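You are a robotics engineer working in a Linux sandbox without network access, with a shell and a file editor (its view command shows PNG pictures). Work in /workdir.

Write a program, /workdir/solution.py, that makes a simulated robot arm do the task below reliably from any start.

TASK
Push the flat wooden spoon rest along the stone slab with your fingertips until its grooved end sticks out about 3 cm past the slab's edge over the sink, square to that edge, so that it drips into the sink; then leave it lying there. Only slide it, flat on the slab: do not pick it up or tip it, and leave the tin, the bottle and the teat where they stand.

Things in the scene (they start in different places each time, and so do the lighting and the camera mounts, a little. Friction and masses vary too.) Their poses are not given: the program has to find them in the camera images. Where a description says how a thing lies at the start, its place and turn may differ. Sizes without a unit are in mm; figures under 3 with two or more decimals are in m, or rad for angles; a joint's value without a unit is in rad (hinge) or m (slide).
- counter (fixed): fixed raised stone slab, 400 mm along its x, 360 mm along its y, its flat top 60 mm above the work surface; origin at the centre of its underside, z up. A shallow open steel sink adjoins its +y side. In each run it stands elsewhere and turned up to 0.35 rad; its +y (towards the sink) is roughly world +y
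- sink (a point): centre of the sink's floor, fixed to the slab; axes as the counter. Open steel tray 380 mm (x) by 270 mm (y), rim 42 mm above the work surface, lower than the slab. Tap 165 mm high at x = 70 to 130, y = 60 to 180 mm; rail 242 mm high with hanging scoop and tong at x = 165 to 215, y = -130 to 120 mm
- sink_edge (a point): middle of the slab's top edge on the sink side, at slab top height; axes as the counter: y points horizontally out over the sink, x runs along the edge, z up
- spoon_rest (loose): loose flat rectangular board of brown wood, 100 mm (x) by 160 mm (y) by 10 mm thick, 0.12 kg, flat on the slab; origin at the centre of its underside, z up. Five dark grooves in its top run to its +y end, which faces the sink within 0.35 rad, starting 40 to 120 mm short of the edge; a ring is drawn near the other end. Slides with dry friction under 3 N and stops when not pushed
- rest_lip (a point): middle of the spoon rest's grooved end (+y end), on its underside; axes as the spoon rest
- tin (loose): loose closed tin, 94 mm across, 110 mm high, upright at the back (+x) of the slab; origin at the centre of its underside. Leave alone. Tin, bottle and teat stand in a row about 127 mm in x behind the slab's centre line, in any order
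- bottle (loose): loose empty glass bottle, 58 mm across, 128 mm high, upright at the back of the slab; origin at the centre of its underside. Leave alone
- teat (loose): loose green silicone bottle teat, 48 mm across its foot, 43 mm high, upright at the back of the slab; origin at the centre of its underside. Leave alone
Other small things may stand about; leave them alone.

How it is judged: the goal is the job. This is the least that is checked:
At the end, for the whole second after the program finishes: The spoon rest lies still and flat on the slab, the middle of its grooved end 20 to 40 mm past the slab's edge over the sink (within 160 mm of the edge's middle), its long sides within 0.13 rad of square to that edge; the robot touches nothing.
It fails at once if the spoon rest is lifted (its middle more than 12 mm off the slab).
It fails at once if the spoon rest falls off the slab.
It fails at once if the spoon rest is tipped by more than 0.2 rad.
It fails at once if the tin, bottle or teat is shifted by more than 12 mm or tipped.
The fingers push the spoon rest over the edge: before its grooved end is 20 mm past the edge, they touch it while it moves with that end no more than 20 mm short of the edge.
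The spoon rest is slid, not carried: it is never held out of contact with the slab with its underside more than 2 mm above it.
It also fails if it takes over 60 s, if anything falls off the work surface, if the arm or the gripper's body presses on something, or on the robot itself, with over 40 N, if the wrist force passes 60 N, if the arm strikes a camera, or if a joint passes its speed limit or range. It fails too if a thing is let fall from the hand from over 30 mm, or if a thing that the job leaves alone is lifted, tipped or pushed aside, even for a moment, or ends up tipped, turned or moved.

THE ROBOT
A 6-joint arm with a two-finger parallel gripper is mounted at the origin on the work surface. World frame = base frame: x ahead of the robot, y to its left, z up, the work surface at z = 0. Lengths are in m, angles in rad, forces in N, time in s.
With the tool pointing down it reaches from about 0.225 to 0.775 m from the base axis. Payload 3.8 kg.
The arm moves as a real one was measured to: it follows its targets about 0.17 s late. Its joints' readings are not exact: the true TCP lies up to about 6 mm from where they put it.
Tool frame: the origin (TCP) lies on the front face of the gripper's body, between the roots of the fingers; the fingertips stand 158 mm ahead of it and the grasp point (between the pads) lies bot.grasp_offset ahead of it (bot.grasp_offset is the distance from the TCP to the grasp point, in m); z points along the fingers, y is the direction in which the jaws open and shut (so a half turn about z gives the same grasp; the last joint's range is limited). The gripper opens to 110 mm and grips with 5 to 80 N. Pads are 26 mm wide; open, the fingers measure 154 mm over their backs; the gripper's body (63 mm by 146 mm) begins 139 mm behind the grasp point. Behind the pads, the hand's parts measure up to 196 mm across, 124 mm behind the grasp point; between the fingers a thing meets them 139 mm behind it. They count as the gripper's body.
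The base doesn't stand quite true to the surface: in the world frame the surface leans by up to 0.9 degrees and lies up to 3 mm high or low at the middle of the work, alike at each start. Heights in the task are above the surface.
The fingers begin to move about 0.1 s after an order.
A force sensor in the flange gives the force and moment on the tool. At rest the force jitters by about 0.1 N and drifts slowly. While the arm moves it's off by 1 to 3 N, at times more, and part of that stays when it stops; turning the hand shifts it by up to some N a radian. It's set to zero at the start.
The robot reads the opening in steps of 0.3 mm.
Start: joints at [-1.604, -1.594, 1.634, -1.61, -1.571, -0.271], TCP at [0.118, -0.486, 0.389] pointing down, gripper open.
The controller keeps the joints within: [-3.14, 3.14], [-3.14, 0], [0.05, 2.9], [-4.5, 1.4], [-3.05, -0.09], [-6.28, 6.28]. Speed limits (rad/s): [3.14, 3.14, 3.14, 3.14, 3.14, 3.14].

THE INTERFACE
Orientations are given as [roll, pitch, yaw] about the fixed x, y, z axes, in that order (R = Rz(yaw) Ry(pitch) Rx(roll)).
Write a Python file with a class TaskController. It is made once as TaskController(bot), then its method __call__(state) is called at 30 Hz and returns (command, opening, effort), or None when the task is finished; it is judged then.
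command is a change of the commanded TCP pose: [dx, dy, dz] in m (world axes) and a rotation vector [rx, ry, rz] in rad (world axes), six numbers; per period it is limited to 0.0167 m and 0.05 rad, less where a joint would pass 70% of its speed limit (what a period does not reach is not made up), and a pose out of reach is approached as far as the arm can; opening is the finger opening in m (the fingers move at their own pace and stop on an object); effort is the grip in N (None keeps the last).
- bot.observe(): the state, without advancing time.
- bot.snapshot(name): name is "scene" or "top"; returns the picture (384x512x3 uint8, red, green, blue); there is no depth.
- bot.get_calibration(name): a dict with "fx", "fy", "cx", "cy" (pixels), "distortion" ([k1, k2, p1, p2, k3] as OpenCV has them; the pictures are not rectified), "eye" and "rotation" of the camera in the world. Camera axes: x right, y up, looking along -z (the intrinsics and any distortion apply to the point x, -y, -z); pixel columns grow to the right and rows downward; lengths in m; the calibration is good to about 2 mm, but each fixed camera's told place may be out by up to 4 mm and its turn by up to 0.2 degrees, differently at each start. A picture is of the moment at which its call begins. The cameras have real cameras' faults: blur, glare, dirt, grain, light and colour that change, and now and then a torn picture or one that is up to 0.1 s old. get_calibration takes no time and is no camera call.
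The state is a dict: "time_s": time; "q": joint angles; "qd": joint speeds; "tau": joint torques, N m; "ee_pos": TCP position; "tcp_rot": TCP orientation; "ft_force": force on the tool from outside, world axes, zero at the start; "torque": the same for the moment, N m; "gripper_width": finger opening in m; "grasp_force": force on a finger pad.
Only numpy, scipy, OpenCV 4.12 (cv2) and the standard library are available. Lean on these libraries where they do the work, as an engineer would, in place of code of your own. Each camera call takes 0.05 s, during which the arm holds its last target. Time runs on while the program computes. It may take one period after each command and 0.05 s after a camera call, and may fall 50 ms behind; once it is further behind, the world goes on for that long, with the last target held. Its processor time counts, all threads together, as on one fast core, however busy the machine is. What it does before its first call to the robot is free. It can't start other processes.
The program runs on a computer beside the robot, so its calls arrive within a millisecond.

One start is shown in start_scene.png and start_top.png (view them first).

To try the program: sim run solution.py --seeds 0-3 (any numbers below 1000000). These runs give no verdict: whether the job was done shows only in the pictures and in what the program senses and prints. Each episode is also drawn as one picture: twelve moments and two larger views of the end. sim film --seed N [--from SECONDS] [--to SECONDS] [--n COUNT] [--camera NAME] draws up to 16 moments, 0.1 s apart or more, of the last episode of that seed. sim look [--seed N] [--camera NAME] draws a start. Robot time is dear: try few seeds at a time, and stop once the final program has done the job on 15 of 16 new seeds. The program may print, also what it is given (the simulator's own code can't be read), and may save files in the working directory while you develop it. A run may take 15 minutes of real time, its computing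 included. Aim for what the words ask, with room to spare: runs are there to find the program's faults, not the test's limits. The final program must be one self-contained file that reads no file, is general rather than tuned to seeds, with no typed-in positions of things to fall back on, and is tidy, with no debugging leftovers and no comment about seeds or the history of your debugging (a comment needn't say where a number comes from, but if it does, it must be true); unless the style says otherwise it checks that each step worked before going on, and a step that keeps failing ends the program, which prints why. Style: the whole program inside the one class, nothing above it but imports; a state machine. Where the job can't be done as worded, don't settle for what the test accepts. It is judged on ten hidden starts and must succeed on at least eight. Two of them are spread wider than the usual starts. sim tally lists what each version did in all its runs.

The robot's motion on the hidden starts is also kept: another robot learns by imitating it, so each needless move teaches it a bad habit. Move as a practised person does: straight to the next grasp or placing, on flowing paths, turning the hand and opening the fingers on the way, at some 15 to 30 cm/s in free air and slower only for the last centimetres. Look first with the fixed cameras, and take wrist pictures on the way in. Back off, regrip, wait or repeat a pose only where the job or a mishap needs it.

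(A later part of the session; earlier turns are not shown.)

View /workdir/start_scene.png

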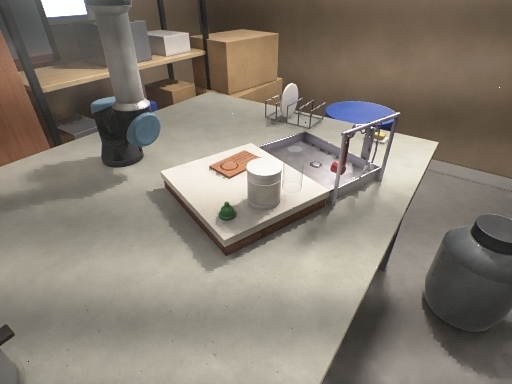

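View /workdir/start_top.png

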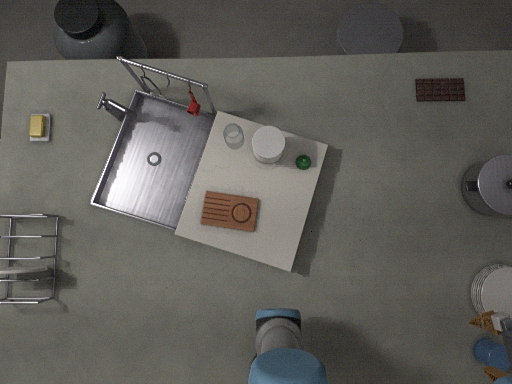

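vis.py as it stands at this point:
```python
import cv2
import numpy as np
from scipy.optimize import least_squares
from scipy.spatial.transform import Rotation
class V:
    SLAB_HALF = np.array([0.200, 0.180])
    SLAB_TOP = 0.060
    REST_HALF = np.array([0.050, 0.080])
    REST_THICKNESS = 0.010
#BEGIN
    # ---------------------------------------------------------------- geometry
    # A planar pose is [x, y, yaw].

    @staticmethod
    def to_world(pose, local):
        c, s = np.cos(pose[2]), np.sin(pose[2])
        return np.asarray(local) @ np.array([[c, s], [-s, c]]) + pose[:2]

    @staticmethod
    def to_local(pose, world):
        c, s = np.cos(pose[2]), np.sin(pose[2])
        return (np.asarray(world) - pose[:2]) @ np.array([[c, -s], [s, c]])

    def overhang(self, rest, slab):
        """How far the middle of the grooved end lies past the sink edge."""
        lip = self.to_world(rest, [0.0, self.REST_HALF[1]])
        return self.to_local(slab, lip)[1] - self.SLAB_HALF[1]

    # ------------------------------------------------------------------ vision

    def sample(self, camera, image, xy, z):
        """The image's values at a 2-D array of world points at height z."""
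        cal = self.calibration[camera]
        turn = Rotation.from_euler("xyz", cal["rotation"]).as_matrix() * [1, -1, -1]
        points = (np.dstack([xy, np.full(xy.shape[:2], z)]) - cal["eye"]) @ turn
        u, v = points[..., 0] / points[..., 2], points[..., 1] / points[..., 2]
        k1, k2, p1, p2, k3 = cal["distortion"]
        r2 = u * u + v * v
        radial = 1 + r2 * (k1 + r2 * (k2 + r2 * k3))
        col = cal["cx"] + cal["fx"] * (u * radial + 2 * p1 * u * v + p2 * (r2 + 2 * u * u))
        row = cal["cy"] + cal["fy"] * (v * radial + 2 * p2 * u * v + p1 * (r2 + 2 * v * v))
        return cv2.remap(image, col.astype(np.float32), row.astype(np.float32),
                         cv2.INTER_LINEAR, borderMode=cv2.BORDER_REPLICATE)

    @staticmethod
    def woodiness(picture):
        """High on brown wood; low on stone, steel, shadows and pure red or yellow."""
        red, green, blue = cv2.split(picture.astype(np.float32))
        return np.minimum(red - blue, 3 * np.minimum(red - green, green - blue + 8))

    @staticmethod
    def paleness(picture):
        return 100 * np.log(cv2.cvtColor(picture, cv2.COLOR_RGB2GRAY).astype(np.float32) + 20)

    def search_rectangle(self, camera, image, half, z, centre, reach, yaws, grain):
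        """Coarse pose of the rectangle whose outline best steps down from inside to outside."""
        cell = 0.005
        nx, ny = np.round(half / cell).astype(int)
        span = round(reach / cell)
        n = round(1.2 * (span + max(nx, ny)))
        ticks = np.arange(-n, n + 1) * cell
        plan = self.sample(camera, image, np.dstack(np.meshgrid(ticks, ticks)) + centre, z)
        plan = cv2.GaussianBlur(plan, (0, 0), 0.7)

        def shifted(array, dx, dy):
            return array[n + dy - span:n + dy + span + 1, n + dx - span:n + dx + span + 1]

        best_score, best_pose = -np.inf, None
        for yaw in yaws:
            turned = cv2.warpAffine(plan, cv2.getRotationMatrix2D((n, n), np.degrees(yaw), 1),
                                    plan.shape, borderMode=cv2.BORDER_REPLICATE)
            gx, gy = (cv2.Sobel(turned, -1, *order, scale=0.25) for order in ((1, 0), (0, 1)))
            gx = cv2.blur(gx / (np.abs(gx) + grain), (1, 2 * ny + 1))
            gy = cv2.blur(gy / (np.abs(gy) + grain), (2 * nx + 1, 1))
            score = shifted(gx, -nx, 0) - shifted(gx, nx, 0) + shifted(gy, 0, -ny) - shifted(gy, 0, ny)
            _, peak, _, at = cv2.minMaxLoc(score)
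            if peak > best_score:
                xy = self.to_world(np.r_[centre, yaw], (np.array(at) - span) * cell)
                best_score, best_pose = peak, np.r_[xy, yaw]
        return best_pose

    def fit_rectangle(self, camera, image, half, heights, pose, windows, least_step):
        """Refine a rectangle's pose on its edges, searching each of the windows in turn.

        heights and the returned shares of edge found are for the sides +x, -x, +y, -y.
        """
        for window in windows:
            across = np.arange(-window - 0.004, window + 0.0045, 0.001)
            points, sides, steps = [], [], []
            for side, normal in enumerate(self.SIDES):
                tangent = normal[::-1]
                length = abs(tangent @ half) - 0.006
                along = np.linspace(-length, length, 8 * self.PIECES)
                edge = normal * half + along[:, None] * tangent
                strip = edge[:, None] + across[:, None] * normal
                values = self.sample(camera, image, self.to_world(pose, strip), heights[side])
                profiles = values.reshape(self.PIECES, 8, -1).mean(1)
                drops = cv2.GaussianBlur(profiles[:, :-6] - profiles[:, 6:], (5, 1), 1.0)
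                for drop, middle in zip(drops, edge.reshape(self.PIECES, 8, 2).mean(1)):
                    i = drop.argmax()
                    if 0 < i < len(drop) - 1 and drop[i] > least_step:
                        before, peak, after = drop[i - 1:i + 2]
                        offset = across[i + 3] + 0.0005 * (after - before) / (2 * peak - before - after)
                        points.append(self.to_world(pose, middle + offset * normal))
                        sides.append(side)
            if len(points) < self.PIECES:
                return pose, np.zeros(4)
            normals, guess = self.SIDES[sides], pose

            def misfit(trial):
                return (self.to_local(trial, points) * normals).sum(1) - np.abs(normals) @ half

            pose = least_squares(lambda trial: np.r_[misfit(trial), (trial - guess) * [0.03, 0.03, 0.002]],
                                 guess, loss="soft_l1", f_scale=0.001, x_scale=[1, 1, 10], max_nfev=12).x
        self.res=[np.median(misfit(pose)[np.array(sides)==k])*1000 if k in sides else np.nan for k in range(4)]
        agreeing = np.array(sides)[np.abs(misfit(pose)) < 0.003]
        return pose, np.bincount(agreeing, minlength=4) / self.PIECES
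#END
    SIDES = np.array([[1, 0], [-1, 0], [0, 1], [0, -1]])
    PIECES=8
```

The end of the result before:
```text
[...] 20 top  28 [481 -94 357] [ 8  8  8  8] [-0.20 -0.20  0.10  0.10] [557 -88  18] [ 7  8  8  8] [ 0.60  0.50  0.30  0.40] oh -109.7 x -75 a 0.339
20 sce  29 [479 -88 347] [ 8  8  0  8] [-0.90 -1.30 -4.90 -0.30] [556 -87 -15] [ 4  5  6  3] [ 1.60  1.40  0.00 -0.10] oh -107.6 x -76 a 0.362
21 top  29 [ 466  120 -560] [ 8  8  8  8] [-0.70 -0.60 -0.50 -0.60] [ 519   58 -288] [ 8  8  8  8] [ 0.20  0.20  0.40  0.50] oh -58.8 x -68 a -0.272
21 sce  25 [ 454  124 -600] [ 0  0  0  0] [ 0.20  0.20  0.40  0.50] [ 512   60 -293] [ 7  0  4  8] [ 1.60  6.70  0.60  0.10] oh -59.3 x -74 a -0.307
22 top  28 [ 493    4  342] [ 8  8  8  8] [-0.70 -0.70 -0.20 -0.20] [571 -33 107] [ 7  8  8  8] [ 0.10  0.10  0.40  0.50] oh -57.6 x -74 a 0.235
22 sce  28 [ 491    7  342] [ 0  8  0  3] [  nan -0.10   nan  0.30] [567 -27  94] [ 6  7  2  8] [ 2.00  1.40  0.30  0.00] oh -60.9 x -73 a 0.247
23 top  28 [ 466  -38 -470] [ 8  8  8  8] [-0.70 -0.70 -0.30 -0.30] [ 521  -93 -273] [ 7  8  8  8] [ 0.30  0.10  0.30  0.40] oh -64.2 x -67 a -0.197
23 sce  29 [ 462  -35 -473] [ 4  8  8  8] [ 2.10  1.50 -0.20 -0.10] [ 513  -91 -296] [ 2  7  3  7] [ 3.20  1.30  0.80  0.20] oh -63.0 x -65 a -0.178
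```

```bash
cd /workdir; cat > head.txt <<'E'
import cv2
import numpy as np
from scipy.optimize import least_squares
from scipy.spatial.transform import Rotation


class TaskController:
    """Slides the spoon rest over the slab's sink edge with two spread fingertips.

    States: look -> approach -> touch -> push -> check -> withdraw -> verify.
    The fingertips land behind the rest, feel for the slab, and push the rest's
    back edge along a curve that squares it up. The camera says where to stop.
    """

    # The scene, in m.
    SLAB_HALF = np.array([0.200, 0.180])
    SLAB_TOP = 0.060
    REST_HALF = np.array([0.050, 0.080])
    REST_THICKNESS = 0.010
    OVERHANG = 0.030
    OVERHANG_TOLERANCE = 0.007
    SKEW_TOLERANCE = 0.09

    # The hand, in m.
    FINGER_LENGTH = 0.158
    PAD_HALF_WIDTH = 0.013
    OPENING = 0.060
    EFFORT = 20.0

    # The motion, in m, s and N.
    PERIOD = 1 / 30
    FREE_SPEED = 0.28
    PUSH_SPEED = 0.09
    FINAL_SPEED = 0.035
    TOUCH_SPEED = 0.018
    ACCELERATION = 0.6
    LANDING_GAP = 0.018     # between the pads and the rest when they land
    HEIGHT_DOUBT = 0.011    # how far the slab may be from where it is expected
    SKIM_HEIGHT = 0.0035    # of the fingertips above the slab while they push
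    PIVOT = 0.050           # the point this far ahead of the rest's middle never slides sideways
    TOUCH_FORCE = 3.0
    FORCE_LIMIT = 35.0
    MAX_LOOKS = 6
    MAX_PUSHES = 3

    # A rectangle's outward normals; each side is measured in PIECES places.
    SIDES = np.array([[1, 0], [-1, 0], [0, 1], [0, -1]])
    PIECES = 8

    def __init__(self, bot):
        cv2.setNumThreads(1)
        self.bot = bot
        self.calibration = {name: bot.get_calibration(name) for name in ("top", "scene")}
        state = bot.observe()
        self.target = self.fingertips(state)
        self.target_turn = Rotation.from_euler("xyz", state["tcp_rot"])
        self.time = state["time_s"]
        self.slab = None
        self.pushes = 0
        self.enter(self.look)

    def __call__(self, state):
        self.dt = np.clip(state["time_s"] - self.time, self.PERIOD, 3 * self.PERIOD)
        self.time = state["time_s"]
        if np.linalg.norm(state["ft_force"]) > self.FORCE_LIMIT and self.step in (self.approach, self.push):
            self.give_up("the hand ran into something")
        previous = self.target
        self.step(state)
        if self.step is None:
            return None
        turn = Rotation.from_euler("xyz", [np.pi, 0.0, self.target[3] + np.pi / 2])
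        command = np.r_[self.target[:3] - previous[:3], (turn * self.target_turn.inv()).as_rotvec()]
        self.target_turn = turn
        return command, self.OPENING, self.EFFORT

    # ------------------------------------------------------------------ states

    def enter(self, step):
        self.step = step
        self.entered = self.time
        self.tries = 0

    def finish(self, message):
        print(message)
        self.step = None

    def give_up(self, reason):
        """Lift the hand clear, then end."""
        print("Failed:", reason)
        self.start_withdrawal(then=None)

    def look(self, state):
        """Find the rest and the slab before anything moves."""
        found = self.survey("top")
        self.tries += 1
        if found is not None:
            self.rest, self.slab = found
            self.start_approach()
        elif self.tries >= self.MAX_LOOKS:
            self.finish("Failed: the spoon rest and the slab were not found in the pictures")

    def start_approach(self):
        behind = self.REST_HALF[1] + self.PAD_HALF_WIDTH + self.LANDING_GAP
        hover = np.r_[self.to_world(self.rest, [0.0, -behind]),
                      self.SLAB_TOP + self.HEIGHT_DOUBT, self.rest[2]]
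        self.set_curve(self.target, 0.6 * self.target + 0.4 * np.r_[hover[:2], self.target[2], hover[3]],
                       hover + [0, 0, min(0.13, self.target[2] - hover[2]), 0], hover)
        self.pushes += 1
        self.lift_forces = []
        self.enter(self.approach)

    def approach(self, state):
        """Sweep down to just above the slab behind the rest."""
        self.lift_forces.append(state["ft_force"][2])
        if self.advance(self.arc[-1], self.FREE_SPEED, self.TOUCH_SPEED):
            self.enter(self.touch)

    def touch(self, state):
        """Sink until the fingertips feel the slab, which gives its true height."""
        self.lift_forces.append(state["ft_force"][2])
        tips = self.fingertips(state)
        if self.lift_forces[-1] - np.median(self.lift_forces[-8:]) > self.TOUCH_FORCE:
            self.start_push(tips[2] + self.SKIM_HEIGHT)
        elif tips[2] < self.SLAB_TOP - 1.3 * self.HEIGHT_DOUBT:
            self.give_up("the fingertips did not find the slab")
        else:
            self.target = self.target - [0, 0, self.TOUCH_SPEED * self.dt, 0]

    def start_push(self, height):
        """Lay out a path that first turns the rest square and then runs straight on."""
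        step = 0.001
        to_go = self.OVERHANG - self.overhang(self.rest, self.slab)
        skew = self.rest[2] - self.slab[2]
        turning = max(0.75 * to_go, 0.01)
        travel = np.arange(-self.LANDING_GAP, max(to_go, turning) + 0.04, step)
        share = np.clip(travel / turning, 0, 1)
        yaw = self.rest[2] - skew * (share - 0.4 * np.sin(2 * np.pi * share) / (2 * np.pi))
        heading = np.c_[-np.sin(yaw), np.cos(yaw)]
        pivot = self.to_world(self.rest, [0.0, self.PIVOT - self.LANDING_GAP - step]) + step * heading.cumsum(0)
        tips = pivot - (self.PIVOT + self.REST_HALF[1] + self.PAD_HALF_WIDTH) * heading
        self.set_path(np.c_[tips, np.full_like(yaw, height), yaw])
        self.path_overhang = np.array([self.overhang(self.pushed_pose(p), self.slab) for p in self.path])
        self.target = self.path[0]
        self.corrections = []
        self.next_picture = self.time
        self.enter(self.push)

    def push(self, state):
        """Follow the path, moving its end by what the camera sees of the grooved end."""
        expected = self.overhang(self.pushed_pose(self.fingertips(state)), self.slab)
        in_contact = expected > self.overhang(self.rest, self.slab) + 0.012
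        if in_contact and -0.03 < expected < self.OVERHANG - 0.01 and self.time >= self.next_picture:
            self.next_picture = self.time + 0.2
            seen = self.track(state)
            if seen is not None:
                self.corrections.append(self.overhang(seen, self.slab) - expected)
        correction = np.median(self.corrections[-3:]) if self.corrections else 0.0
        stop = np.interp(self.OVERHANG - correction, self.path_overhang, self.arc)
        cruise = np.interp(stop - self.travelled, [0.01, 0.04], [self.FINAL_SPEED, self.PUSH_SPEED])
        if self.advance(stop, cruise):
            self.enter(self.check)

    def check(self, state):
        """Once the arm has caught up, push on if the rest is still short."""
        if self.time - self.entered < 0.25:
            return
        self.start_withdrawal(then=self.verify)

    def start_withdrawal(self, then):
        back = np.array([np.sin(self.target[3]), -np.cos(self.target[3]), 0, 0])
        up = np.array([0, 0, 1, 0])
        self.set_curve(self.target, self.target + 0.015 * back + 0.005 * up,
                       self.target + 0.04 * back + 0.04 * up, self.target + 0.07 * back + 0.08 * up)
        self.after_withdrawal = then
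        self.enter(self.withdraw)

    def withdraw(self, state):
        """Draw the fingers back and up, which also uncovers the rest for the camera."""
        if self.advance(self.arc[-1], self.FREE_SPEED):
            self.enter(self.after_withdrawal)

    def verify(self, state):
        """Measure the result, and push again if that can mend it."""
        picture = self.bot.snapshot("top")
        rest = self.find_rest("top", picture, self.slab[:2], 0.22)
        self.tries += 1
        if rest is None:
            if self.tries >= self.MAX_LOOKS:
                self.finish("Unconfirmed: the spoon rest was pushed but cannot be made out now")
            return
        overhang, skew = self.overhang(rest, self.slab), rest[2] - self.slab[2]
        result = f"overhang {1000 * overhang:.1f} mm, {skew:.3f} rad from square"
        if abs(overhang - self.OVERHANG) < self.OVERHANG_TOLERANCE and abs(skew) < self.SKEW_TOLERANCE:
            self.finish("Done: " + result)
        elif overhang < self.OVERHANG and self.pushes < self.MAX_PUSHES:
            self.rest = rest
            self.start_approach()
        else:
            self.finish("Failed: " + result)

    # ------------------------------------------------------------------ motion
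    # A hand pose is [x, y, z, yaw] of the point between the fingertips, with the
    # hand pointing down and its jaws along x at zero yaw.

    def fingertips(self, state):
        turn = Rotation.from_euler("xyz", state["tcp_rot"])
        return np.r_[state["ee_pos"] + turn.apply([0, 0, self.FINGER_LENGTH]), state["tcp_rot"][2] - np.pi / 2]

    def pushed_pose(self, hand):
        """The pose of a rest that lies against both fingertips."""
        ahead = self.to_world(hand[[0, 1, 3]], [0.0, self.PAD_HALF_WIDTH + self.REST_HALF[1]])
        return np.r_[ahead, hand[3]]

    def set_path(self, path):
        self.path = path
        self.arc = np.r_[0, np.linalg.norm(np.diff(path[:, :3], axis=0), axis=1).cumsum()]
        self.travelled = self.speed = 0.0

    def set_curve(self, *controls):
        self.set_path(BPoly(np.array(controls)[:, None], [0, 1])(np.linspace(0, 1, 100)))

    def advance(self, stop, cruise, end_speed=0.0):
        """Move the target along the path towards arc length stop; True once it is there."""
        left = max(stop - self.travelled, 0.0)
        braking = np.sqrt(end_speed ** 2 + self.ACCELERATION * left)
        self.speed = min(cruise, braking, self.speed + self.ACCELERATION * self.dt)
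        step = min(self.speed * self.dt, left, 0.015)
        self.travelled += step
        self.target = np.array([np.interp(self.travelled, self.arc, column) for column in self.path.T])
        return step >= left

E
sed -i 's/^from scipy.optimize/from scipy.interpolate import BPoly\nfrom scipy.optimize/' head.txt
cat > tail.txt <<'E'

    def fit_rest(self, camera, wood, pose, windows):
        # Where the camera sees a side face, the colour changes about half way down it.
        eye = self.to_local(pose, self.calibration[camera]["eye"][:2])
        facing = self.SIDES @ eye > np.abs(self.SIDES) @ self.REST_HALF
        heights = self.SLAB_TOP + self.REST_THICKNESS * np.where(facing, 0.5, 1.0)
        return self.fit_rectangle(camera, wood, self.REST_HALF, heights, pose, windows, 8.0)

    def find_rest(self, camera, picture, centre, reach):
        wood = self.woodiness(picture)
        pose = self.search_rectangle(camera, wood, self.REST_HALF, self.SLAB_TOP + self.REST_THICKNESS,
                                     centre, reach, np.arange(-1.1, 1.15, 0.1), 15.0)
        pose, shares = self.fit_rest(camera, wood, pose, (0.010, 0.005))
        return pose if min(shares[:2].max(), shares[2:].max()) >= 0.6 and shares.sum() >= 2 else None

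    def survey(self, camera):
        """The poses of the rest and the slab, or None."""
        picture = self.bot.snapshot(camera)
        rest = self.find_rest(camera, picture, np.array([0.5, 0.0]), 0.35)
        if rest is None:
            return None
        pale = self.paleness(picture)
        yaws = rest[2] + np.arange(-0.66, 0.67, 0.03)
        slab = self.search_rectangle(camera, pale, self.SLAB_HALF, self.SLAB_TOP, rest[:2], 0.15, yaws, 6.0)
        slab, shares = self.fit_rectangle(camera, pale, self.SLAB_HALF, [self.SLAB_TOP] * 4, slab,
                                          (0.009, 0.005), 2.5)
        return (rest, slab) if min(shares[:2].max(), shares[2:].max()) >= 0.6 and shares.sum() >= 2.4 else None

    def track(self, state):
        """The pose of the rest in front of the fingers, or None if it is not seen well."""
        wood = self.woodiness(self.bot.snapshot("top"))
        pose, shares = self.fit_rest("top", wood, self.pushed_pose(self.fingertips(state)), (0.015, 0.005))
        self.shares=shares
        return pose if shares[2] >= 0.6 and shares[:2].sum() >= 0.6 else None
E
(cat head.txt; sed -n '/#BEGIN/,/#END/p' vis.py | grep -v '^#\|self.res='; cat tail.txt) > solution.py
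cat > wrap.txt <<'E'

import pickle, time
_Base=TaskController
class _Bot:
    def __init__(s,b,log): s.b=b; s.log=log
    def __getattr__(s,n): return getattr(s.b,n)
    def snapshot(s,n):
        st=s.b.observe(); p=s.b.snapshot(n); s.log['pics'].append((n,st,p)); return p
class TaskController(_Base):
    def __init__(s,bot):
        s.log={'pics':[],'rows':[]}; s.raw=bot
        super().__init__(_Bot(bot,s.log))
    def __call__(s,st):
        name=s.step.__name__
        r=super().__call__(st)
        s.log['rows'].append((name,st,s.target.copy(),s.fingertips(st)))
        if r is None:
            s.log.update(cal=s.calibration,slab=s.slab,rest=getattr(s,'rest',None),corr=getattr(s,'corrections',None),end={n:s.raw.snapshot(n) for n in('top','scene')})
            if s.slab is not None:
                print('start oh %.0f skew %.2f'%(s.overhang(s.rest,s.slab)*1e3,s.rest[2]-s.slab[2]),'corr',np.round(np.array(s.log['corr'])*1e3,1),'land',np.round(s.path[0]*1e3,1))
            pickle.dump(s.log,open('data/r_%d.pkl'%time.time_ns(),'wb'))
        return r
E
cat solution.py wrap.txt > dbg.py; sim run dbg.py --seeds 3; ls pics
cat > rows.py <<'E'
import pickle,glob,sys,numpy as np
np.set_printoptions(precision=1,suppress=True,linewidth=200)
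L=pickle.load(open(sorted(glob.glob('data/r_*'))[int(sys.argv[1])],'rb'))
for i,(n,st,t,f) in enumerate(L['rows']):
    if n!='approach' or i%4==0: print('%.2f'%st['time_s'],n,t*1e3,f*1e3,st['ft_force'],round(st['gripper_width']*1e3,1))
E
python3 rows.py -1
```

```text
seed 3: ran (7.8 s)
  peaks (forces smoothed over 0.04 s; joint_speed as a share of its limit): {'wrist_N': 15.78, 'joint_speed': 0.3}
  printed:
    Done: overhang 30.0 mm, 0.001 rad from square
    start oh -88 skew -0.24 corr [1.1 0.8 1.1 1.1] land [444.7  57.6  69.2  58.9]
seed 3 drawn, picture: /workdir/pics/film_25_3.png
1 run
film_25_3.png
0.00 look [ 117.8 -485.9  230.9  237.8] [ 117.8 -485.9  230.9  237.8] [0. 0. 0.] 110.5
0.18 approach [ 125.3 -475.1  230.9  226.8] [ 118.2 -485.3  230.9  237. ] [-0.5 -1.2  0.1] 105.7
0.32 approach [ 137.5 -457.6  230.6  209.1] [ 122.6 -479.   230.8  230.3] [-1.1 -0.6 -0.7] 66.4
0.45 approach [ 155.8 -431.3  229.8  182.4] [ 132.2 -465.4  230.7  216.4] [-1.3 -1.2 -0.6] 60.4
0.58 approach [ 177.1 -400.7  228.2  151.4] [ 147.6 -443.7  230.2  194.2] [-1.2 -0.3 -0. ] 60.1
0.72 approach [ 198.4 -370.1  225.9  120.4] [ 167.4 -415.7  229.2  166.1] [-0.5  0.  -0.8] 60.1
0.85 approach [ 219.7 -339.5  222.8   89.4] [ 188.4 -385.8  227.2  135.9] [-0.3  0.7 -0.9] 60.1
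0.98 approach [ 240.9 -309.   218.8   58.5] [ 209.7 -355.4  224.5  105.1] [ 0.1 -0.5 -0.6] 60.1
1.12 approach [ 262.1 -278.6  213.7   27.7] [ 231.  -324.9  220.9   74.2] [ 1.  -0.2 -1.4] 60.1
1.25 approach [ 283.1 -248.4  207.4   -2.9] [ 252.2 -294.6  216.3   43.4] [-0.4 -0.7 -0.1] 60.1
1.38 approach [ 304.  -218.4  199.7  -33.3] [ 273.3 -264.3  210.6   12.7] [-0.3 -1.   0.3] 60.1
1.52 approach [ 324.6 -188.8  190.   -63.4] [ 294.2 -234.3  203.5  -17.8] [-0.5 -1.3 -1. ] 60.1
1.65 approach [ 344.8 -159.8  178.   -92.8] [ 314.9 -204.6  194.7  -48. ] [-0.7 -0.6  0.2] 60.1
1.78 approach [ 364.2 -131.9  162.6 -121. ] [ 335.3 -175.4  183.9  -77.6] [ 0.2 -0.6 -0.3] 60.1
1.92 approach [ 380.6 -108.3  144.3 -144.9] [ 355.  -147.2  170.1 -106.3] [ 0.5 -1.2 -0.8] 60.1
2.05 approach [ 392.4  -91.3  124.7 -162.1] [ 372.6 -121.6  153.3 -131.8] [-0.3 -0.2 -0.1] 60.1
2.18 approach [ 399.6  -81.   105.4 -172.6] [ 386.3 -101.5  134.6 -152. ] [ 0.5 -0.2 -0.5] 60.1
2.32 approach [ 402.9  -76.2   88.9 -177.4] [ 395.6  -87.6  115.3 -165.7] [ 1.  -0.5 -0.6] 60.1
2.45 approach [ 403.9  -74.8   77.1 -178.9] [ 400.8  -79.7   97.6 -173.6] [ 0.3 -0.6 -0.6] 60.1
2.58 approach [ 404.1  -74.6   71.  -179.1] [ 403.1  -76.1   83.6 -177.3] [ 0.4 -0.5 -1.4] 60.1
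2.62 touch [ 404.1  -74.6   70.4 -179.1] [ 403.3  -75.7   80.9 -177.8] [ 0.  -0.3 -0.9] 60.1
2.65 touch [ 404.1  -74.6   69.8 -179.1] [ 403.5  -75.4   78.5 -178.1] [ 0.5 -0.4 -1.4] 60.1
2.68 touch [ 404.1  -74.6   69.2 -179.1] [ 403.6  -75.1   76.5 -178.4] [-0.1 -0.7 -1.4] 60.1
2.72 touch [ 404.1  -74.6   68.6 -179.1] [ 403.7  -74.9   74.8 -178.6] [ 0.2 -0.3 -0.9] 60.1
2.75 touch [ 404.1  -74.6   68.  -179.1] [ 403.8  -74.8   73.4 -178.8] [ 0.1 -0.5 -0.8] 60.1
2.78 touch [ 404.1  -74.6   67.4 -179.1] [ 403.9  -74.7   72.3 -178.8] [ 0.3 -0.9 -0.3] 60.1
2.82 touch [ 404.1  -74.6   66.8 -179.1] [ 404.   -74.7   71.3 -178.9] [ 0.3 -0.9 -0. ] 60.1
2.85 touch [ 404.1  -74.6   66.2 -179.1] [ 404.   -74.7   70.4 -179. ] [ 0.7 -0.7 -0. ] 60.1
2.88 touch [ 404.1  -74.6   65.6 -179.1] [ 404.   -74.6   69.6 -179. ] [ 0.1 -1.2  0.1] 60.1
2.92 touch [ 404.1  -74.6   65.  -179.1] [ 404.   -74.6   68.9 -179.1] [ 0.3 -0.5 -0.6] 60.1
2.95 touch [ 404.1  -74.6   64.4 -179.1] [ 404.   -74.6   68.2 -179.1] [ 0.1 -0.4 -0.5] 60.1
2.98 touch [ 404.1  -74.6   63.8 -179.1] [ 404.   -74.6   67.5 -179.1] [ 0.3 -0.9 -0.3] 60.1
3.02 touch [ 404.1  -74.6   63.2 -179.1] [ 404.   -74.6   66.9 -179.1] [ 0.2 -1.1 -0.7] 60.1
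3.05 touch [ 404.1  -74.6   62.6 -179.1] [ 404.   -74.6   66.3 -179.1] [ 0.2 -0.5  0.6] 60.1
3.08 touch [ 404.1  -74.6   69.2 -179.1] [ 404.1  -74.6   65.7 -179.1] [-1.2  0.2  6.7] 60.1
3.12 push [ 404.2  -73.9   69.2 -179.1] [ 404.2  -74.7   65.3 -179.1] [-3.1  1.5 15.1] 60.1
3.15 push [ 404.4  -72.6   69.2 -179.1] [ 404.3  -74.7   65.2 -179.1] [-4.2  1.7 18.6] 60.1
3.18 push [ 404.8  -70.6   69.2 -179.1] [ 404.2  -74.7   65.6 -179. ] [-2.3  0.5  9.5] 60.1
3.22 push [ 405.3  -68.    69.2 -179.1] [ 404.2  -74.5   66.3 -179.1] [-0.1 -1.9  1.2] 60.1
3.25 push [ 405.8  -65.1   69.2 -179.1] [ 404.2  -74.1   67.  -179.2] [ 0.3 -1.2 -0.6] 60.1
3.28 push [ 406.3  -62.1   69.2 -179.1] [ 404.3  -73.4   67.5 -179.3] [ 0.2 -1.4 -0.4] 60.1
3.32 push [ 406.9  -59.2   69.2 -179.1] [ 404.5  -72.3   68.  -179.3] [ 0.2 -1.7 -0.2] 60.1
3.35 push [ 407.5  -56.2   69.2 -178. ] [ 404.8  -70.7   68.4 -179.4] [-0.  -1.4 -0.7] 60.1
3.38 push [ 408.7  -53.5   69.2 -173.3] [ 405.2  -68.8   68.6 -179.4] [-0.4 -1.5 -0.5] 60.1
3.42 push [ 409.9  -50.7   69.2 -168.4] [ 405.6  -66.6   68.8 -179.3] [-0.1 -1.2 -0.4] 60.1
3.45 push [ 411.1  -48.    69.2 -163.2] [ 406.1  -64.1   69.  -179. ] [-0.3 -1.2 -0.4] 60.1
3.48 push [ 412.4  -45.2   69.2 -157.6] [ 406.7  -61.5   69.1 -177.8] [ 0.5 -0.9 -0.4] 60.1
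3.52 push [ 413.7  -42.5   69.2 -151.6] [ 407.5  -58.9   69.1 -175.9] [-0.2 -0.9 -0.3] 60.1
3.55 push [ 415.   -39.8   69.2 -145.1] [ 408.3  -56.3   69.2 -173.1] [-0.3 -0.3  0.2] 60.1
3.58 push [ 416.4  -37.2   69.2 -138.1] [ 409.3  -53.6   69.2 -169.5] [-1.  -1.1 -0.8] 60.1
3.62 push [ 417.8  -34.6   69.2 -130.5] [ 410.3  -50.9   69.2 -165.3] [-0.2 -0.9 -1.1] 60.1
3.65 push [ 419.3  -32.    69.2 -122.4] [ 411.5  -48.2   69.2 -160.5] [ 0.1 -1.4 -0.1] 60.1
3.68 push [ 420.9  -29.4   69.2 -113.9] [ 412.7  -45.5   69.2 -155.1] [ 0.4 -1.2 -0.3] 60.1
3.72 push [ 422.4  -26.8   69.2 -104.9] [ 413.9  -42.8   69.2 -149.3] [-0.1 -1.1 -0.4] 60.1
3.75 push [424.  -24.3  69.2 -95.6] [ 415.2  -40.1   69.2 -142.8] [-0.3 -0.4 -0.5] 60.1
3.78 push [425.6 -21.7  69.2 -86.1] [ 416.6  -37.5   69.2 -135.8] [ 0.1 -1.5  0. ] 60.1
3.82 push [427.2 -19.2  69.2 -76.3] [ 418.   -34.9   69.3 -128.4] [ 0.7 -0.8 -0. ] 60.1
3.85 push [428.8 -16.6  69.2 -66.4] [ 419.5  -32.2   69.3 -120.3] [-0.6 -1.3 -0.7] 60.1
3.88 push [430.4 -14.1  69.2 -56.4] [ 421.   -29.7   69.3 -112.1] [ 0.1 -0.8 -0.4] 60.1
3.92 push [431.9 -11.5  69.2 -46.5] [ 422.5  -27.1   69.2 -103.4] [ 0.3 -0.4 -0.3] 60.1
3.95 push [433.4  -8.9  69.2 -36.7] [424.1 -24.6  69.3 -94.4] [ 0.3 -0.6 -0.5] 60.1
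3.98 push [434.9  -6.3  69.2 -27. ] [425.7 -22.   69.3 -85.1] [-0.2 -1.6 -0.3] 60.1
4.02 push [436.3  -3.6  69.2 -17.6] [427.2 -19.4  69.3 -75.6] [ 0.6 -1.2 -0.6] 60.1
4.05 push [437.6  -0.9  69.2  -8.6] [428.8 -16.9  69.3 -66.1] [-0.6 -1.3 -0.2] 60.1
4.08 push [438.9   1.8  69.2   0. ] [430.3 -14.3  69.3 -56.5] [-0.6 -0.8 -0.2] 60.1
4.12 push [440.    4.6  69.2   8.2] [431.8 -11.7  69.2 -46.9] [ 0.3 -1.3 -0.5] 60.1
4.15 push [441.1   7.4  69.2  15.9] [433.3  -9.1  69.3 -37.4] [ 0.4 -1.2 -1.1] 60.1
4.18 push [442.1  10.2  69.2  23.1] [434.7  -6.5  69.3 -28.2] [ 0.3 -0.7 -1.5] 60.1
4.22 push [442.9  13.1  69.2  29.8] [436.   -3.8  69.3 -19.1] [ 0.9 -1.1 -0.6] 60.1
4.25 push [443.7  16.   69.2  35.9] [437.3  -1.   69.3 -10.3] [ 0.2 -0.9 -0.6] 60.1
4.33 push [445.3  23.3  69.2  49.3] [440.1   5.6  69.3   9.2] [-0.5 -1.1 -1. ] 60.1
4.37 push [445.8  25.9  69.2  53.6] [440.9   7.8  69.2  15.2] [ 0.  -1.3 -0.3] 60.1
4.40 push [446.2  28.4  69.2  57.6] [441.7   9.9  69.2  20.7] [-0.1 -2.2 -0.1] 60.1
4.43 push [446.3  30.7  69.2  58.9] [442.5  12.7  69.2  26.9] [-0.3 -1.6 -0.3] 60.1
4.47 push [446.1  32.9  69.2  58.9] [443.4  15.8  69.2  33.4] [ 0.2 -0.6 -0.3] 60.1
4.55 push [445.8  38.1  69.2  58.9] [445.   23.1  69.3  46.7] [ 0.3  0.3 -0.4] 60.1
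4.58 push [445.7  39.8  69.2  58.9] [445.3  25.3  69.3  50.2] [ 0.1 -0.6 -0. ] 60.1
4.62 push [445.6  41.5  69.2  58.9] [445.6  27.4  69.3  52.8] [ 0.3 -1.4 -0.6] 60.1
4.65 push [445.5  43.   69.2  58.9] [445.7  29.7  69.2  54.5] [ 0.  -0.7 -0.5] 60.1
4.68 push [445.4  44.5  69.2  58.9] [445.8  32.1  69.2  55.7] [ 0.3 -0.8 -0.7] 60.1
4.77 push [445.2  47.9  69.2  58.9] [445.7  37.6  69.2  57.7] [-0.4 -0.1 -0.7] 60.1
4.80 push [445.2  49.   69.2  58.9] [445.6  39.2  69.2  58.1] [-0.  -0.5 -1. ] 60.1
4.83 push [445.1  50.2  69.2  58.9] [445.6  40.6  69.2  58.4] [ 0.  -0.6 -0.8] 60.1
4.87 push [445.   51.3  69.2  58.9] [445.5  42.2  69.2  58.5] [-0.  -0.4 -0.6] 60.1
4.90 push [445.   52.5  69.2  58.9] [445.4  43.9  69.2  58.5] [-0.5 -0.7 -0.9] 60.1
4.98 push [444.8  55.4  69.2  58.9] [445.2  47.6  69.2  58.8] [-0.5 -0.2 -1.2] 60.1
5.02 push [444.7  56.6  69.2  58.9] [445.2  48.6  69.2  58.9] [ 0.1 -0.8 -0.9] 60.1
5.05 push [444.7  57.4  69.2  58.9] [445.1  49.7  69.2  58.9] [ 0.5 -1.5 -1. ] 60.1
5.08 push [444.7  57.6  69.2  58.9] [445.   50.9  69.2  58.8] [ 0.6 -1.6 -0.6] 60.1
5.12 check [444.7  57.6  69.2  58.9] [445.   52.2  69.2  58.8] [ 0.6 -1.1 -0.5] 60.1
5.15 check [444.7  57.6  69.2  58.9] [444.9  53.5  69.2  58.8] [ 0.2 -0.6 -0.9] 60.1
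5.18 check [444.7  57.6  69.2  58.9] [444.8  54.6  69.2  58.9] [ 0.1 -0.4 -1.1] 60.1
5.22 check [444.7  57.6  69.2  58.9] [444.8  55.5  69.2  58.9] [-0.2 -0.5 -1. ] 60.1
5.25 check [444.7  57.6  69.2  58.9] [444.8  56.1  69.2  59. ] [-0.  -0.4 -0.8] 60.1
5.28 check [444.7  57.6  69.2  58.9] [444.7  56.5  69.2  59. ] [ 0.3 -0.6 -1.3] 60.1
5.32 check [444.7  57.6  69.2  58.9] [444.7  56.8  69.3  59. ] [-0.  -0.9 -0.3] 60.1
5.35 check [444.7  57.6  69.2  58.9] [444.7  57.1  69.2  59. ] [ 0.5 -0.5 -1. ] 60.1
5.38 withdraw [444.7  57.   69.5  58.9] [444.7  57.2  69.2  59. ] [ 0.3 -0.9 -0.8] 60.1
5.42 withdraw [444.8  55.7  70.   58.9] [444.7  57.3  69.2  58.9] [ 0.1 -1.  -0.8] 60.1
5.45 withdraw [444.9  54.   70.9  58.9] [444.6  57.4  69.2  58.9] [ 0.3 -0.5 -0.5] 60.1
5.48 withdraw [445.   51.7  72.3  58.9] [444.6  57.2  69.3  58.9] [ 0.2 -0.7 -0.6] 60.1
5.52 withdraw [445.2  49.   74.3  58.9] [444.6  57.   69.4  58.9] [ 0.1  0.5 -0.9] 60.1
5.55 withdraw [445.4  46.   76.9  58.9] [444.7  56.4  69.7  59. ] [ 0.5 -0.2 -1.2] 60.1
5.58 withdraw [445.6  42.6  80.1  58.9] [444.7  55.4  70.2  59. ] [ 0.3  0.4 -1.1] 60.1
5.62 withdraw [445.8  38.9  83.9  58.9] [444.7  54.   71.1  59.1] [ 0.4  0.3 -1.5] 60.1
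5.65 withdraw [446.   34.8  88.4  58.9] [444.8  52.2  72.4  59.1] [ 0.5  0.7 -1. ] 60.1
5.68 withdraw [446.3  30.5  93.4  58.9] [445.   50.   74.   59.1] [-0.3  0.3 -1.1] 60.1
5.72 withdraw [446.5  26.1  98.7  58.9] [445.1  47.5  76.2  59.2] [-0.   1.  -0.7] 60.1
5.75 withdraw [446.8  22.  103.8  58.9] [445.3  44.5  79.   59.1] [ 0.4  0.6 -1.1] 60.1
5.78 withdraw [447.   18.3 108.7  58.9] [445.6  41.2  82.2  59.1] [ 0.3 -0.2 -1.6] 60.1
5.82 withdraw [447.2  14.7 113.3  58.9] [445.8  37.6  86.   59.1] [ 0.6  0.  -1.4] 60.1
5.85 withdraw [447.4  11.4 117.6  58.9] [446.2  33.9  90.2  59.1] [-0.1  0.  -1.4] 60.1
5.88 withdraw [447.6   8.3 121.7  58.9] [446.5  30.   94.6  59. ] [-0.5  1.  -1.2] 60.1
5.92 withdraw [447.7   5.4 125.5  58.9] [446.8  26.2  99.2  59. ] [-0.9  0.1 -1. ] 60.1
5.95 withdraw [447.9   2.7 129.1  58.9] [447.1  22.5 103.7  58.9] [ 0.6 -0.3 -0.6] 60.1
5.98 withdraw [448.    0.3 132.4  58.9] [447.3  18.9 108.2  58.9] [-0.2  0.2  0.1] 60.1
6.02 withdraw [448.2  -2.  135.4  58.9] [447.5  15.5 112.5  58.8] [-0.1 -0.2 -0.9] 60.1
6.05 withdraw [448.3  -4.  138.1  58.9] [447.7  12.2 116.7  58.8] [-0.1 -0.7  0.3] 60.1
6.08 withdraw [448.4  -5.8 140.5  58.9] [447.9   9.2 120.7  58.8] [-0.1 -0.5 -1.2] 60.1
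6.12 withdraw [448.5  -7.4 142.7  58.9] [448.1   6.3 124.4  58.7] [ 0.1 -0.7 -0.2] 60.1
6.15 withdraw [448.6  -8.8 144.6  58.9] [448.2   3.7 127.9  58.7] [-0.  -0.6 -0.4] 60.1
6.18 withdraw [448.7 -10.  146.1  58.9] [448.3   1.2 131.2  58.7] [ 0.6 -0.8 -0.2] 60.1
6.22 withdraw [448.7 -11.  147.4  58.9] [448.4  -1.1 134.1  58.7] [-0.9 -0.7 -0.1] 60.1
6.25 withdraw [448.8 -11.7 148.4  58.9] [448.5  -3.1 136.8  58.7] [-0.2 -0.5  0. ] 60.1
6.28 withdraw [448.8 -12.2 149.1  58.9] [448.6  -4.9 139.3  58.7] [ 0.4 -0.4 -0.3] 60.1
6.32 withdraw [448.8 -12.3 149.2  58.9] [448.6  -6.5 141.4  58.6] [-0.2 -0.1 -0.6] 60.1
6.35 verify [448.8 -12.3 149.2  58.9] [448.7  -7.9 143.3  58.7] [-0.2  0.3 -1. ] 60.1
```

View /workdir/pics/film_25_3.png

```bash
cd /workdir; cat > pics.py <<'E'
import pickle,glob,sys,numpy as np,cv2
from solution import TaskController as T
rows=[]
for f in sorted(glob.glob('data/r_*'))[-int(sys.argv[1]):]:
    L=pickle.load(open(f,'rb')); t=T.__new__(T); t.calibration=L['cal']
    g=np.dstack(np.meshgrid(np.arange(.3,-.2,-.0016),np.arange(.2,-.22,-.0016)))[...,::-1]
    xy=t.to_world(L['slab'],g)
    P=[(n,p) for n,s,p in L['pics']]
    P=[P[0],P[1],P[-2],('top',L['end']['top']),('scene',L['end']['scene'])]
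    r=[t.sample(n,p,xy,.07)[...,::-1].copy() for n,p in P]
    for m in r:
        for y in(.18,.21): x=int(round((.3-y)/.0016)); m[:60,x]=(0,0,255); m[-25:,x]=(0,0,255)
    rows.append(np.hstack(r))
cv2.imwrite('r.png',np.vstack(rows))
E
python3 pics.py 1
```

View /workdir/r.png

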